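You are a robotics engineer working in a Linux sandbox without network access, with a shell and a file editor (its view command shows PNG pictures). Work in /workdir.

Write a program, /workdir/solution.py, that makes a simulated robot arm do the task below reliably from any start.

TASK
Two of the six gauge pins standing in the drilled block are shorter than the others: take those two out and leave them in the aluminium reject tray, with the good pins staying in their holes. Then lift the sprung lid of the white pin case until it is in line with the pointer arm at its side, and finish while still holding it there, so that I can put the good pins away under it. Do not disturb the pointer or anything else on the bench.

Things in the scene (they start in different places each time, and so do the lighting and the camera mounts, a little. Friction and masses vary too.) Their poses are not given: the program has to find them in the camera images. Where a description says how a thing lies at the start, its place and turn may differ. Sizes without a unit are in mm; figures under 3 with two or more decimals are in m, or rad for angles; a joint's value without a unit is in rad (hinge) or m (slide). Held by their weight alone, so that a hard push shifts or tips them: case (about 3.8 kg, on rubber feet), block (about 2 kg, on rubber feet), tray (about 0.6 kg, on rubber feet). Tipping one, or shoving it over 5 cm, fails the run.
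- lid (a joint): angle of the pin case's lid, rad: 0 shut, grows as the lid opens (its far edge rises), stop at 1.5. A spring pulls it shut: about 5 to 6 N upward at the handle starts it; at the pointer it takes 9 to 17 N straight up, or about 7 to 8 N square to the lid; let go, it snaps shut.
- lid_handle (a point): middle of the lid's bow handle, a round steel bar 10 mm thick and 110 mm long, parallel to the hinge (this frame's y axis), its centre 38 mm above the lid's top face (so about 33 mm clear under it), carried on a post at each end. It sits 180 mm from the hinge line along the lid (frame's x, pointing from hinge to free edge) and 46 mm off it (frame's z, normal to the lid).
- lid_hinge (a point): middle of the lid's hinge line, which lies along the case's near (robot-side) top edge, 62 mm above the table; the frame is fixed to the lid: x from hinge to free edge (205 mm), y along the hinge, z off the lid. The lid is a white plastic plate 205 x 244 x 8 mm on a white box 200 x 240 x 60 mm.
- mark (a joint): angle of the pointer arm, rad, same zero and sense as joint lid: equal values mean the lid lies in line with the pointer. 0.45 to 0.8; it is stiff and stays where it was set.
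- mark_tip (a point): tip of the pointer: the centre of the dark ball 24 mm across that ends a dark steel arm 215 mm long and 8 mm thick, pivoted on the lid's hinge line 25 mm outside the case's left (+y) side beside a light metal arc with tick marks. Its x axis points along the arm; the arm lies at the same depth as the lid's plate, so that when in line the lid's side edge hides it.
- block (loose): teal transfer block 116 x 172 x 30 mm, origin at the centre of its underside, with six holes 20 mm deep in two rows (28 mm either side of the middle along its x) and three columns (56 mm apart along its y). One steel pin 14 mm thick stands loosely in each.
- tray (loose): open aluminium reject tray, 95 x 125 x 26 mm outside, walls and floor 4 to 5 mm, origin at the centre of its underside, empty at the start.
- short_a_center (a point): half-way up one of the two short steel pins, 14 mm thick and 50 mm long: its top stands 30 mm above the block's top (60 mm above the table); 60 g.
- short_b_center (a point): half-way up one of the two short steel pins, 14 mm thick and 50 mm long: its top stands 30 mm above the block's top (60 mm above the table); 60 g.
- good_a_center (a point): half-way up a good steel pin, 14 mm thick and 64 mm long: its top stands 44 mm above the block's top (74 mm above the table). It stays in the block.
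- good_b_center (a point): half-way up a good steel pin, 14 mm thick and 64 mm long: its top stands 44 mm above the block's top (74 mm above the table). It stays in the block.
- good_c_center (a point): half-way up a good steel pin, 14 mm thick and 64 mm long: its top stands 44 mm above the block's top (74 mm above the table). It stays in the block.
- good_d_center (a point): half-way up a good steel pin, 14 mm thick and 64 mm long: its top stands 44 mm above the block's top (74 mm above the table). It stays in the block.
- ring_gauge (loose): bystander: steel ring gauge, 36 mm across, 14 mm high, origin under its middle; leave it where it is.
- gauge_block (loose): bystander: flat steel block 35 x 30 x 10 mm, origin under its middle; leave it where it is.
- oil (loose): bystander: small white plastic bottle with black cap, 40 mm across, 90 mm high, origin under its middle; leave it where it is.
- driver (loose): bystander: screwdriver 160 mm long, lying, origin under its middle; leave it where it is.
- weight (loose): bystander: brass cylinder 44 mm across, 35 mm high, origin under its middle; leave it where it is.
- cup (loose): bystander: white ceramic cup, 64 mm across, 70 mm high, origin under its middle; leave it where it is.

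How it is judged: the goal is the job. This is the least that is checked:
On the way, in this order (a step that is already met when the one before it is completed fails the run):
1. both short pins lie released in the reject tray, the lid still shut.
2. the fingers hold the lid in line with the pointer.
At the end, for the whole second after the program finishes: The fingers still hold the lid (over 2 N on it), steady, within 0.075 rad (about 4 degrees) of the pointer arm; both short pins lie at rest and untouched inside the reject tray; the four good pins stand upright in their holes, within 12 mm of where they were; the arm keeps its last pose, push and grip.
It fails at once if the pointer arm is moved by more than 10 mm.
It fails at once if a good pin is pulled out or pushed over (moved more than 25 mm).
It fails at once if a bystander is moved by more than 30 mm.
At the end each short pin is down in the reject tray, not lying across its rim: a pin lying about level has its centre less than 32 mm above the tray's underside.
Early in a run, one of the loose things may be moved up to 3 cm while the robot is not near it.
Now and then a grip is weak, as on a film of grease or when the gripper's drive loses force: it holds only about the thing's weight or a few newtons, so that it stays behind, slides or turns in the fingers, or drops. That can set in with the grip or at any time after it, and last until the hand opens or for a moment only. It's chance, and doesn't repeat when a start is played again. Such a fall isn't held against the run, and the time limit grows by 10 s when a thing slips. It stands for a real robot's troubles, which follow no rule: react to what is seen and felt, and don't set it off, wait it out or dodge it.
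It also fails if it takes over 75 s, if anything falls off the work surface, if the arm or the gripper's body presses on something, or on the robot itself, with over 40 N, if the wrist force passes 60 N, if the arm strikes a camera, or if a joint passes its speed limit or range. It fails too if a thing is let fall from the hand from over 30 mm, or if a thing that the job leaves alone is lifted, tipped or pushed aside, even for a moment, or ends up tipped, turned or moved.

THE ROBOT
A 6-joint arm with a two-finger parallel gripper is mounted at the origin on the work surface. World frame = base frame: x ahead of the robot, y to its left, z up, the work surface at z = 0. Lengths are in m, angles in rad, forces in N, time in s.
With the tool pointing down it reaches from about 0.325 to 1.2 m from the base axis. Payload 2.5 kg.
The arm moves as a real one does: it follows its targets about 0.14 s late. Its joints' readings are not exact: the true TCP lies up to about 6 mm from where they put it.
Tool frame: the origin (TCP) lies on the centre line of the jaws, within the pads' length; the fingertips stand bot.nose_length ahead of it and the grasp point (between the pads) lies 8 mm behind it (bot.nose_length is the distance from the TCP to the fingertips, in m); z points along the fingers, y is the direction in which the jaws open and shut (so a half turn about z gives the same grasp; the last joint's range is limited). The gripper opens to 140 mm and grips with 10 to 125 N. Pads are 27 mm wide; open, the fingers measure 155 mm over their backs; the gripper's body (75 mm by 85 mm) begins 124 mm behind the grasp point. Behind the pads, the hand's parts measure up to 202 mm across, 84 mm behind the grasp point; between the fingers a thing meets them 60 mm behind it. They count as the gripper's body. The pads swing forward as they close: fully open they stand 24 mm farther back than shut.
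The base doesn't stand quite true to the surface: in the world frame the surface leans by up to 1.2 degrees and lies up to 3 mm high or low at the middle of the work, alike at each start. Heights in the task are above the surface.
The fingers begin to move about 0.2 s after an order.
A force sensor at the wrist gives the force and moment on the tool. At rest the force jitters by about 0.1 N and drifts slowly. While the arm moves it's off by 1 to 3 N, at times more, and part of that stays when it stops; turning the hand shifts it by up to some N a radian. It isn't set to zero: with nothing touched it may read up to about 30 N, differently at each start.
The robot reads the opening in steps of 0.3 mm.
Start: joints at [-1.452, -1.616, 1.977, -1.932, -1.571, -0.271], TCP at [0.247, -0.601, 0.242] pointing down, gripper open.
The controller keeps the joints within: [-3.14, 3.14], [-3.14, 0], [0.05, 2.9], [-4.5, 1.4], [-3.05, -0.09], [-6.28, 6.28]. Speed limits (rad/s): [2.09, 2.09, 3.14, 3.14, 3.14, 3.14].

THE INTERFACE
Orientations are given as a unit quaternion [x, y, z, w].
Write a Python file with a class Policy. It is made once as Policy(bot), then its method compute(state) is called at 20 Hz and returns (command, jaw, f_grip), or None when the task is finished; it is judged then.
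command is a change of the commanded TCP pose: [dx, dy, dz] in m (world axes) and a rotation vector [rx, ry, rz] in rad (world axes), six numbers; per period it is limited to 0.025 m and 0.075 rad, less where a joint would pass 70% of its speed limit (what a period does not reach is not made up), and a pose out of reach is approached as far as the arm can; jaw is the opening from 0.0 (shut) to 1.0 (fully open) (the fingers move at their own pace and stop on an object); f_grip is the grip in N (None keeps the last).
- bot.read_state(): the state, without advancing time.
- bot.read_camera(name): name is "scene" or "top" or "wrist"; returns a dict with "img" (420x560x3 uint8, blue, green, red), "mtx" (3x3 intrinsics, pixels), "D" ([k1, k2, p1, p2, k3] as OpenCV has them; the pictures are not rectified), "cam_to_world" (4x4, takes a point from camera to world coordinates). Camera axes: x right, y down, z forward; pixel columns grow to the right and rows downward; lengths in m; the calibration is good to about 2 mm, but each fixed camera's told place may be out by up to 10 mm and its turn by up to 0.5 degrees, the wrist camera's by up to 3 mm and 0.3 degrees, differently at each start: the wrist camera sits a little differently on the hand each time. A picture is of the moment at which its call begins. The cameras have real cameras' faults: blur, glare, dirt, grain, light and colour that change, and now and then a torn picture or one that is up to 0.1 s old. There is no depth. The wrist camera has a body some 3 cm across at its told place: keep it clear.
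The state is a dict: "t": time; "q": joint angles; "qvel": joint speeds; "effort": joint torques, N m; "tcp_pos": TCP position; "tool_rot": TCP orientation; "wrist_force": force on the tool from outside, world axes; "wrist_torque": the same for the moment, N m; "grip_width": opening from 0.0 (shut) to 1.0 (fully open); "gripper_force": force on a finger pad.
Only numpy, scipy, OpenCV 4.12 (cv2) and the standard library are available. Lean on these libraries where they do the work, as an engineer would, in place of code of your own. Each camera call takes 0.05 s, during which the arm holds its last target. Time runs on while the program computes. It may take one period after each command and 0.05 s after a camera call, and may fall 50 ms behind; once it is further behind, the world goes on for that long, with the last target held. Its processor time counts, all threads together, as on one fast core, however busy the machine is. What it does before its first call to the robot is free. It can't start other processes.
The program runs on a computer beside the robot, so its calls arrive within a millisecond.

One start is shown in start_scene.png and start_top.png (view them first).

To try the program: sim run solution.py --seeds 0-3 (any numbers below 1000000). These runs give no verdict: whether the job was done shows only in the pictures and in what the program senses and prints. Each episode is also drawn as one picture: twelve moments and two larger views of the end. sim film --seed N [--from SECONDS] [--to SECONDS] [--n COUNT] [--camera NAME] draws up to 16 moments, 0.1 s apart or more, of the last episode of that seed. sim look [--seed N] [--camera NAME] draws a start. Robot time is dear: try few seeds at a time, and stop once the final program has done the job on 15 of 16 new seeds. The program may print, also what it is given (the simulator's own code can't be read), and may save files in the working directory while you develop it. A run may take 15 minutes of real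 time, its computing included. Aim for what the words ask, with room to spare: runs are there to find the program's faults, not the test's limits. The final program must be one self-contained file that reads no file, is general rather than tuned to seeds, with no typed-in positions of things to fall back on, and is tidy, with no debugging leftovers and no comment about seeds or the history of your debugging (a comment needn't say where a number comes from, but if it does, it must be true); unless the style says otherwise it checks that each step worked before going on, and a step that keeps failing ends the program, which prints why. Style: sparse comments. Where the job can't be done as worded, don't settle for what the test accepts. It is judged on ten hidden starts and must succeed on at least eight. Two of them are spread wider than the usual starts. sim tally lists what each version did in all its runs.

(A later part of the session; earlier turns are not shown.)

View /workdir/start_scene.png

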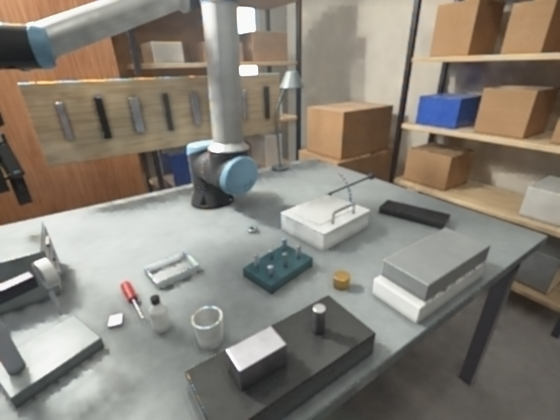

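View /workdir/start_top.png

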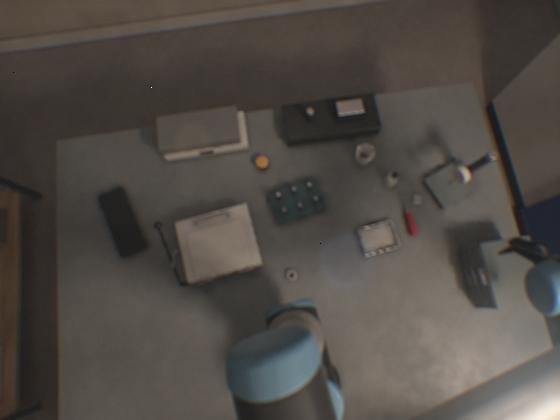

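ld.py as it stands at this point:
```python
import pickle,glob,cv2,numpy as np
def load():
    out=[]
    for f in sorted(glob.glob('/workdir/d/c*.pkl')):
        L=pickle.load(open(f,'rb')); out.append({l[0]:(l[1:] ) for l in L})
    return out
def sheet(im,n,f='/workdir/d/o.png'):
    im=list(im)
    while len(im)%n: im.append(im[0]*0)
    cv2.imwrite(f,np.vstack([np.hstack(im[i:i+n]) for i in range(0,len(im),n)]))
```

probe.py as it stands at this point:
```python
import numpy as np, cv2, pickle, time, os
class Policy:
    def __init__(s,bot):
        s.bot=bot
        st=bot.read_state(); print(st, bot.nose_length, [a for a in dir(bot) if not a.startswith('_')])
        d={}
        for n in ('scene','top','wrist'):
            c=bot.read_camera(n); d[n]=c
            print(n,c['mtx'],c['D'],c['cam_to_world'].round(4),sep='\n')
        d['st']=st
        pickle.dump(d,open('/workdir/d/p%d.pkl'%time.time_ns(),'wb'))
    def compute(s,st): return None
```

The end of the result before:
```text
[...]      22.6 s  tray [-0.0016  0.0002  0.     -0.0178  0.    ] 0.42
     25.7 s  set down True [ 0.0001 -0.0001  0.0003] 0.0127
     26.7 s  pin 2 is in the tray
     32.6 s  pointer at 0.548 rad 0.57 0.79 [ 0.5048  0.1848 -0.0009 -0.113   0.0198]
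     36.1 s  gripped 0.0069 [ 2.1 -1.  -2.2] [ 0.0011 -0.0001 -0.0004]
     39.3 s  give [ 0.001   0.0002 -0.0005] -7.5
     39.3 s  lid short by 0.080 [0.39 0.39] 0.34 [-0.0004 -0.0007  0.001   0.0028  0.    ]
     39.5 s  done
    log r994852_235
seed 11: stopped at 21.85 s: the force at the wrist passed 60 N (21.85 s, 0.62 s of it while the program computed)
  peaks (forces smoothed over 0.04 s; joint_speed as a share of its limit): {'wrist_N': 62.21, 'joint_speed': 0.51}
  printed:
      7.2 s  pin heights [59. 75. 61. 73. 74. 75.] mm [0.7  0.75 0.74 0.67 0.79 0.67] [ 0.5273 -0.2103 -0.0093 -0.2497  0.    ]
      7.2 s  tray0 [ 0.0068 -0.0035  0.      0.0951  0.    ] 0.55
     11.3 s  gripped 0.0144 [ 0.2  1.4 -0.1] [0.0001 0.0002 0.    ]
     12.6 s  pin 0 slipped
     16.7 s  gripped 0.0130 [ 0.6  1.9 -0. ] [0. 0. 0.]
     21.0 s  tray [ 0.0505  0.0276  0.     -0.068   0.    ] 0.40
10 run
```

```bash
cd /workdir; ls pics | tail -20; sim film --seed 11 --from 10 --to 21.8 --n 16 --camera wrist
cat > t3.py <<'E'
exec(open('a_base.py').read()+open('b_fit.py').read())
from ld import *
np.set_printoptions(precision=4,suppress=True,linewidth=200)
def W(s):
    c=dict(s[2]); c['cam_to_world']=np.vstack([c['cam_to_world'],[0,0,0,1]])
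    v=View([c],None if s[1]!='wrist' else OPEN_HAND if s[3]>.07 else NARROW_HAND); return v
def R(n): return pickle.load(open('d/%s.pkl'%n,'rb'))
def draw(v,pts,c=(0,0,255),im=None):
    if im is None: im=v.img.astype('uint8').copy()
    for p in v.project(pts).reshape(-1,2): cv2.circle(im,tuple(np.rint(p).astype(int).tolist()),1,c,-1)
    return im
E
python3 - <<'E'
exec(open('t3.py').read())
ims=[]
r=R('r994692_403')
for s in r['shots']:
    if abs(s[0]-2)<.6 or abs(s[0]-12.4)<.3 or abs(s[0]-22.9)<.3: ims.append(draw(W(s),place(r['tray'],outline(TRAY_SIZE,TRAY_TOP))))
r=R('r4888_24')
for s,a in zip(r['shots'][-3:],(0,.699,.849)): ims.append(draw(W(s),on_lid(np.r_[r['case'],a][None],outline(LID_SIZE,.008)+[.1025,0,0])))
for n,a in (('r2923_637',.776),('r994852_235',.548),('r811_209',.528)):
    r=R(n); ims.append(draw(W(r['shots'][-1]),on_lid(np.r_[r['case'],a][None],outline(LID_SIZE,.008)+[.1025,0,0])))
sheet(ims,3)
E
```

View /workdir/d/o.png

```text
film_19_3.png
film_19_4.png
film_19_5.png
film_19_6.png
film_19_7.png
film_19_8.png
film_19_9.png
film_21_0.png
film_21_1.png
film_31_10.png
film_31_11.png
film_31_2.png
film_31_3.png
film_31_4.png
film_31_5.png
film_31_6.png
film_31_7.png
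film_31_8.png
film_31_9.png
film_9_0.png
picture: /workdir/pics/part_0_11.png
```

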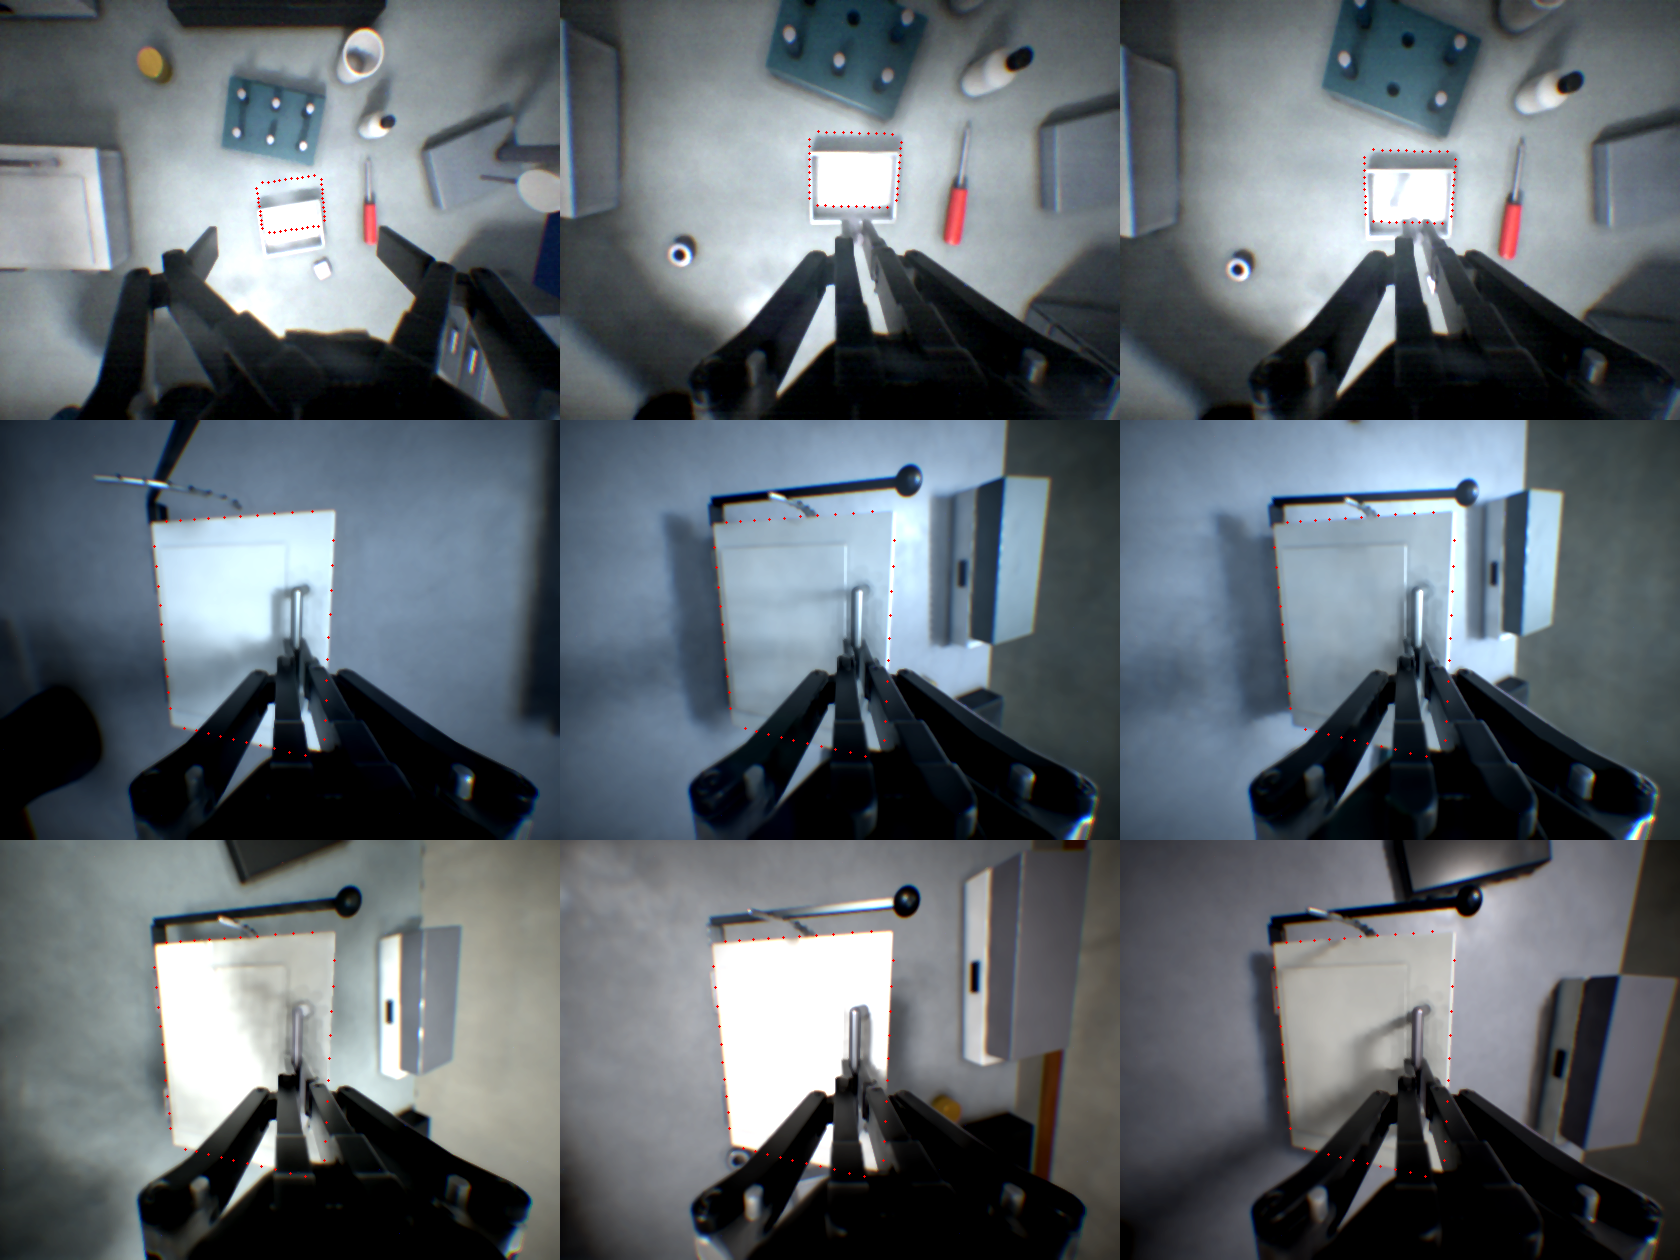

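View /workdir/pics/part_0_11.png

View /workdir/pics/film_31_11.png

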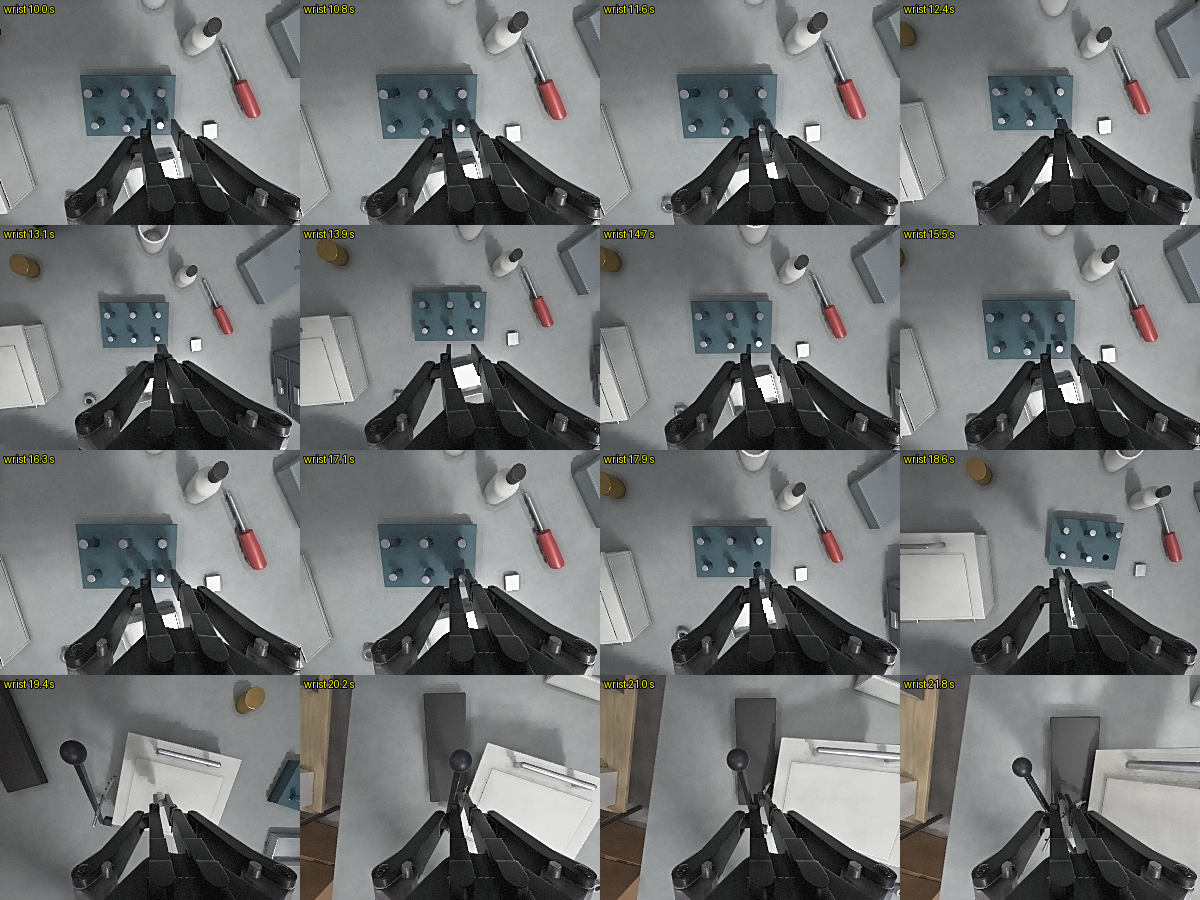

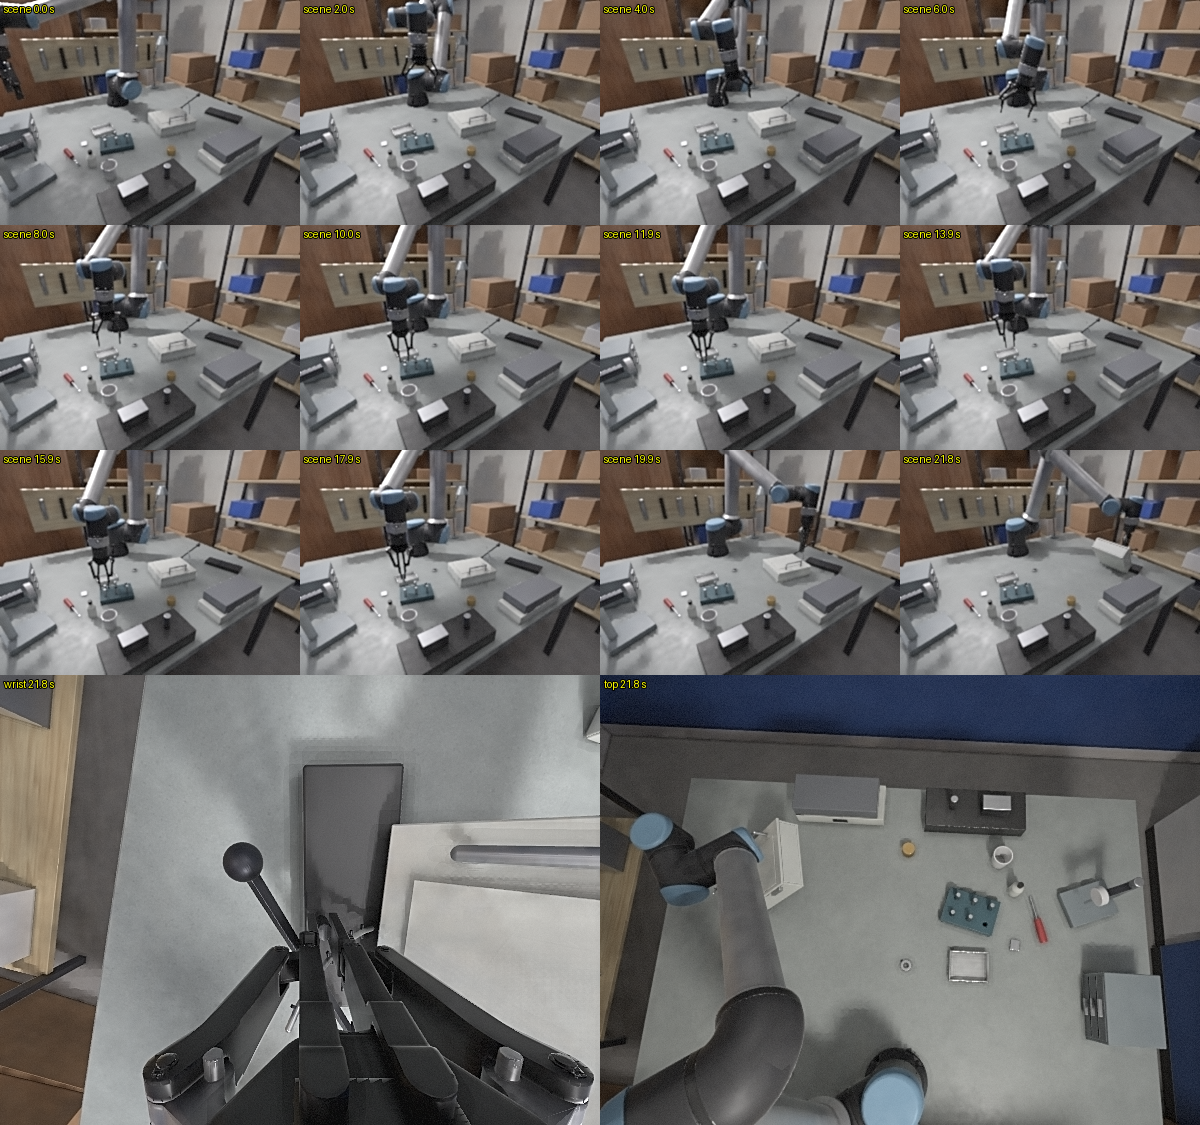

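```bash
cd /workdir; cat > probe.py <<'E'
import pickle, time
class Policy:
    def __init__(s,bot):
        d={n:[bot.read_camera(n) for _ in range(3)] for n in ('scene','top')}
        pickle.dump(d,open('/workdir/d/q%d.pkl'%time.time_ns(),'wb'))
    def compute(s,st): return None
E
sim run probe.py --seeds 10-45 | tail -1
python3 - <<'E'
exec(open('t3.py').read())
ims=[]
g=plan_grid(np.arange(.8,.25,-.004),np.arange(.6,-.5,-.004),.02)
for f in sorted(glob.glob('d/q*.pkl')):
    d=pickle.load(open(f,'rb')); v=View(d['top'])
    b,c,t,q=survey(v)
    im=v.sample(v.img,g).astype('uint8')
    for p,col in((b,(0,255,0)),(c,(255,0,0)),(t,(0,0,255))): cv2.circle(im,(int((.6-p[1])/.004),int((.8-p[0])/.004)),2,col,-1)
    ims.append(im); print(b[[0,1,3]],c[[0,1,3]],t[[0,1,3]],np.round(q,2))
sheet(ims,6)
ims=[]
for f in sorted(glob.glob('d/r*.pkl')):
    r=pickle.load(open(f,'rb'))
    for s in r['shots']:
        if s[1]=='wrist' and (s[0]<3 or .011<s[3]<.016):
            v=W(s); u=v.project(r['tray'][:3]).astype(int)
            ims.append(cv2.resize(v.img[u[1]-60:u[1]+60,u[0]-70:u[0]+70].astype('uint8'),None,fx=2,fy=2,interpolation=cv2.INTER_CUBIC))
sheet(ims,6,'d/o1.png')
E
```

View /workdir/d/o.png

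View /workdir/d/o1.png

```text
36 run
[ 0.622 -0.27  -0.15 ] [ 0.514  0.186 -0.15 ] [ 0.486 -0.098 -0.1  ] [0.63 0.78 0.59]
[ 0.518 -0.214 -0.25 ] [ 0.51   0.162 -0.15 ] [0.69  0.582 0.1  ] [0.44 0.62 0.4 ]
[ 0.718 -0.002  0.05 ] [ 0.47   0.258 -0.1  ] [ 0.454 -0.154  0.1  ] [0.51 0.59 0.56]
[ 0.634 -0.194 -0.35 ] [ 0.486  0.294 -0.1  ] [ 0.43  -0.034  0.   ] [0.54 0.76 0.74]
[ 0.606 -0.122  0.05 ] [0.478 0.246 0.15 ] [ 0.438 -0.158 -0.2  ] [0.46 0.78 0.64]
[ 0.586 -0.282  0.   ] [ 0.494  0.166 -0.15 ] [ 0.41  -0.154  0.2  ] [0.32 0.82 0.76]
[ 0.506 -0.298  0.25 ] [ 0.526  0.11  -0.05 ] [ 0.402 -0.106  0.1  ] [0.46 0.77 0.69]
[ 0.598 -0.226 -0.3  ] [ 0.486  0.186 -0.05 ] [0.69 0.59 0.3 ] [0.67 0.71 0.52]
[ 0.638 -0.082  0.3  ] [ 0.478  0.27  -0.15 ] [ 0.482 -0.194  0.1  ] [0.57 0.62 0.62]
[ 0.634 -0.126  0.2  ] [ 0.47   0.322 -0.15 ] [ 0.442 -0.19   0.   ] [0.61 0.79 0.75]
[ 0.53  -0.222 -0.15 ] [0.53  0.194 0.   ] [ 0.354 -0.246 -0.1  ] [0.66 0.82 0.53]
[ 0.55  -0.122 -0.1  ] [ 0.538  0.142 -0.15 ] [ 0.39  -0.226  0.05 ] [0.64 0.74 0.61]
[ 0.598 -0.186  0.35 ] [0.498 0.234 0.05 ] [ 0.41  -0.186 -0.2  ] [0.63 0.78 0.55]
[ 0.574 -0.066  0.   ] [ 0.442  0.27  -0.15 ] [ 0.422 -0.11  -0.05 ] [0.5  0.8  0.75]
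[ 0.642 -0.17  -0.35 ] [0.522 0.158 0.   ] [ 0.454 -0.218  0.   ] [0.65 0.81 0.65]
[ 0.518 -0.146 -0.1  ] [ 0.574  0.118 -0.05 ] [ 0.318 -0.242  0.15 ] [0.5  0.81 0.69]
[ 0.662 -0.086 -0.3  ] [ 0.494  0.27  -0.05 ] [ 0.43  -0.006 -0.15 ] [0.45 0.81 0.66]
[ 0.582 -0.09   0.1  ] [0.486 0.262 0.05 ] [ 0.366 -0.29  -0.1  ] [0.69 0.81 0.7 ]
[ 0.658 -0.178  0.45 ] [ 0.558  0.222 -0.15 ] [ 0.434 -0.118  0.15 ] [0.43 0.77 0.71]
[ 0.538 -0.302 -0.2  ] [ 0.482  0.19  -0.1  ] [ 0.37  -0.238  0.05 ] [0.68 0.76 0.68]
[ 0.574 -0.102 -0.25 ] [0.47  0.238 0.05 ] [ 0.406 -0.054  0.1  ] [0.59 0.82 0.73]
[ 0.59  -0.174 -0.2  ] [0.538 0.118 0.   ] [ 0.43  -0.206  0.2  ] [0.57 0.78 0.59]
[ 0.546 -0.182  0.15 ] [ 0.534  0.27  -0.05 ] [ 0.37  -0.246  0.   ] [0.61 0.54 0.56]
[ 0.602 -0.198  0.25 ] [ 0.522  0.106 -0.1  ] [ 0.434 -0.214 -0.15 ] [0.66 0.83 0.59]
[ 0.554 -0.222 -0.25 ] [0.466 0.294 0.05 ] [0.438 0.022 0.1  ] [0.47 0.8  0.68]
[ 0.614 -0.138  0.   ] [0.454 0.27  0.15 ] [ 0.446 -0.15  -0.15 ] [0.54 0.77 0.67]
[ 0.622 -0.234  0.   ] [ 0.55   0.154 -0.05 ] [ 0.342 -0.31   0.   ] [0.41 0.79 0.65]
[ 0.642 -0.21  -0.6  ] [0.506 0.302 0.1  ] [ 0.402 -0.298  0.05 ] [0.53 0.49 0.65]
[ 0.514 -0.198  0.   ] [0.458 0.29  0.05 ] [ 0.354 -0.226 -0.2  ] [0.56 0.8  0.69]
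[ 0.654 -0.158  0.05 ] [ 0.522  0.246 -0.05 ] [ 0.494 -0.11   0.05 ] [0.27 0.76 0.64]
[ 0.642 -0.058  0.2  ] [ 0.474  0.262 -0.15 ] [ 0.386 -0.186 -0.15 ] [0.66 0.68 0.68]
[ 0.63 -0.15 -0.3 ] [0.538 0.262 0.1  ] [ 0.466 -0.094  0.15 ] [0.36 0.68 0.69]
[ 0.618 -0.154 -0.35 ] [0.546 0.138 0.05 ] [ 0.378 -0.214  0.2  ] [0.44 0.76 0.7 ]
[ 0.642 -0.166  0.25 ] [0.522 0.182 0.1  ] [ 0.474 -0.086  0.1  ] [0.66 0.79 0.66]
[ 0.534 -0.062  0.15 ] [0.594 0.19  0.1  ] [ 0.546 -0.242  0.15 ] [0.63 0.72 0.68]
[ 0.606 -0.134  0.   ] [0.514 0.19  0.15 ] [ 0.374 -0.258 -0.05 ] [0.54 0.7  0.6 ]
```

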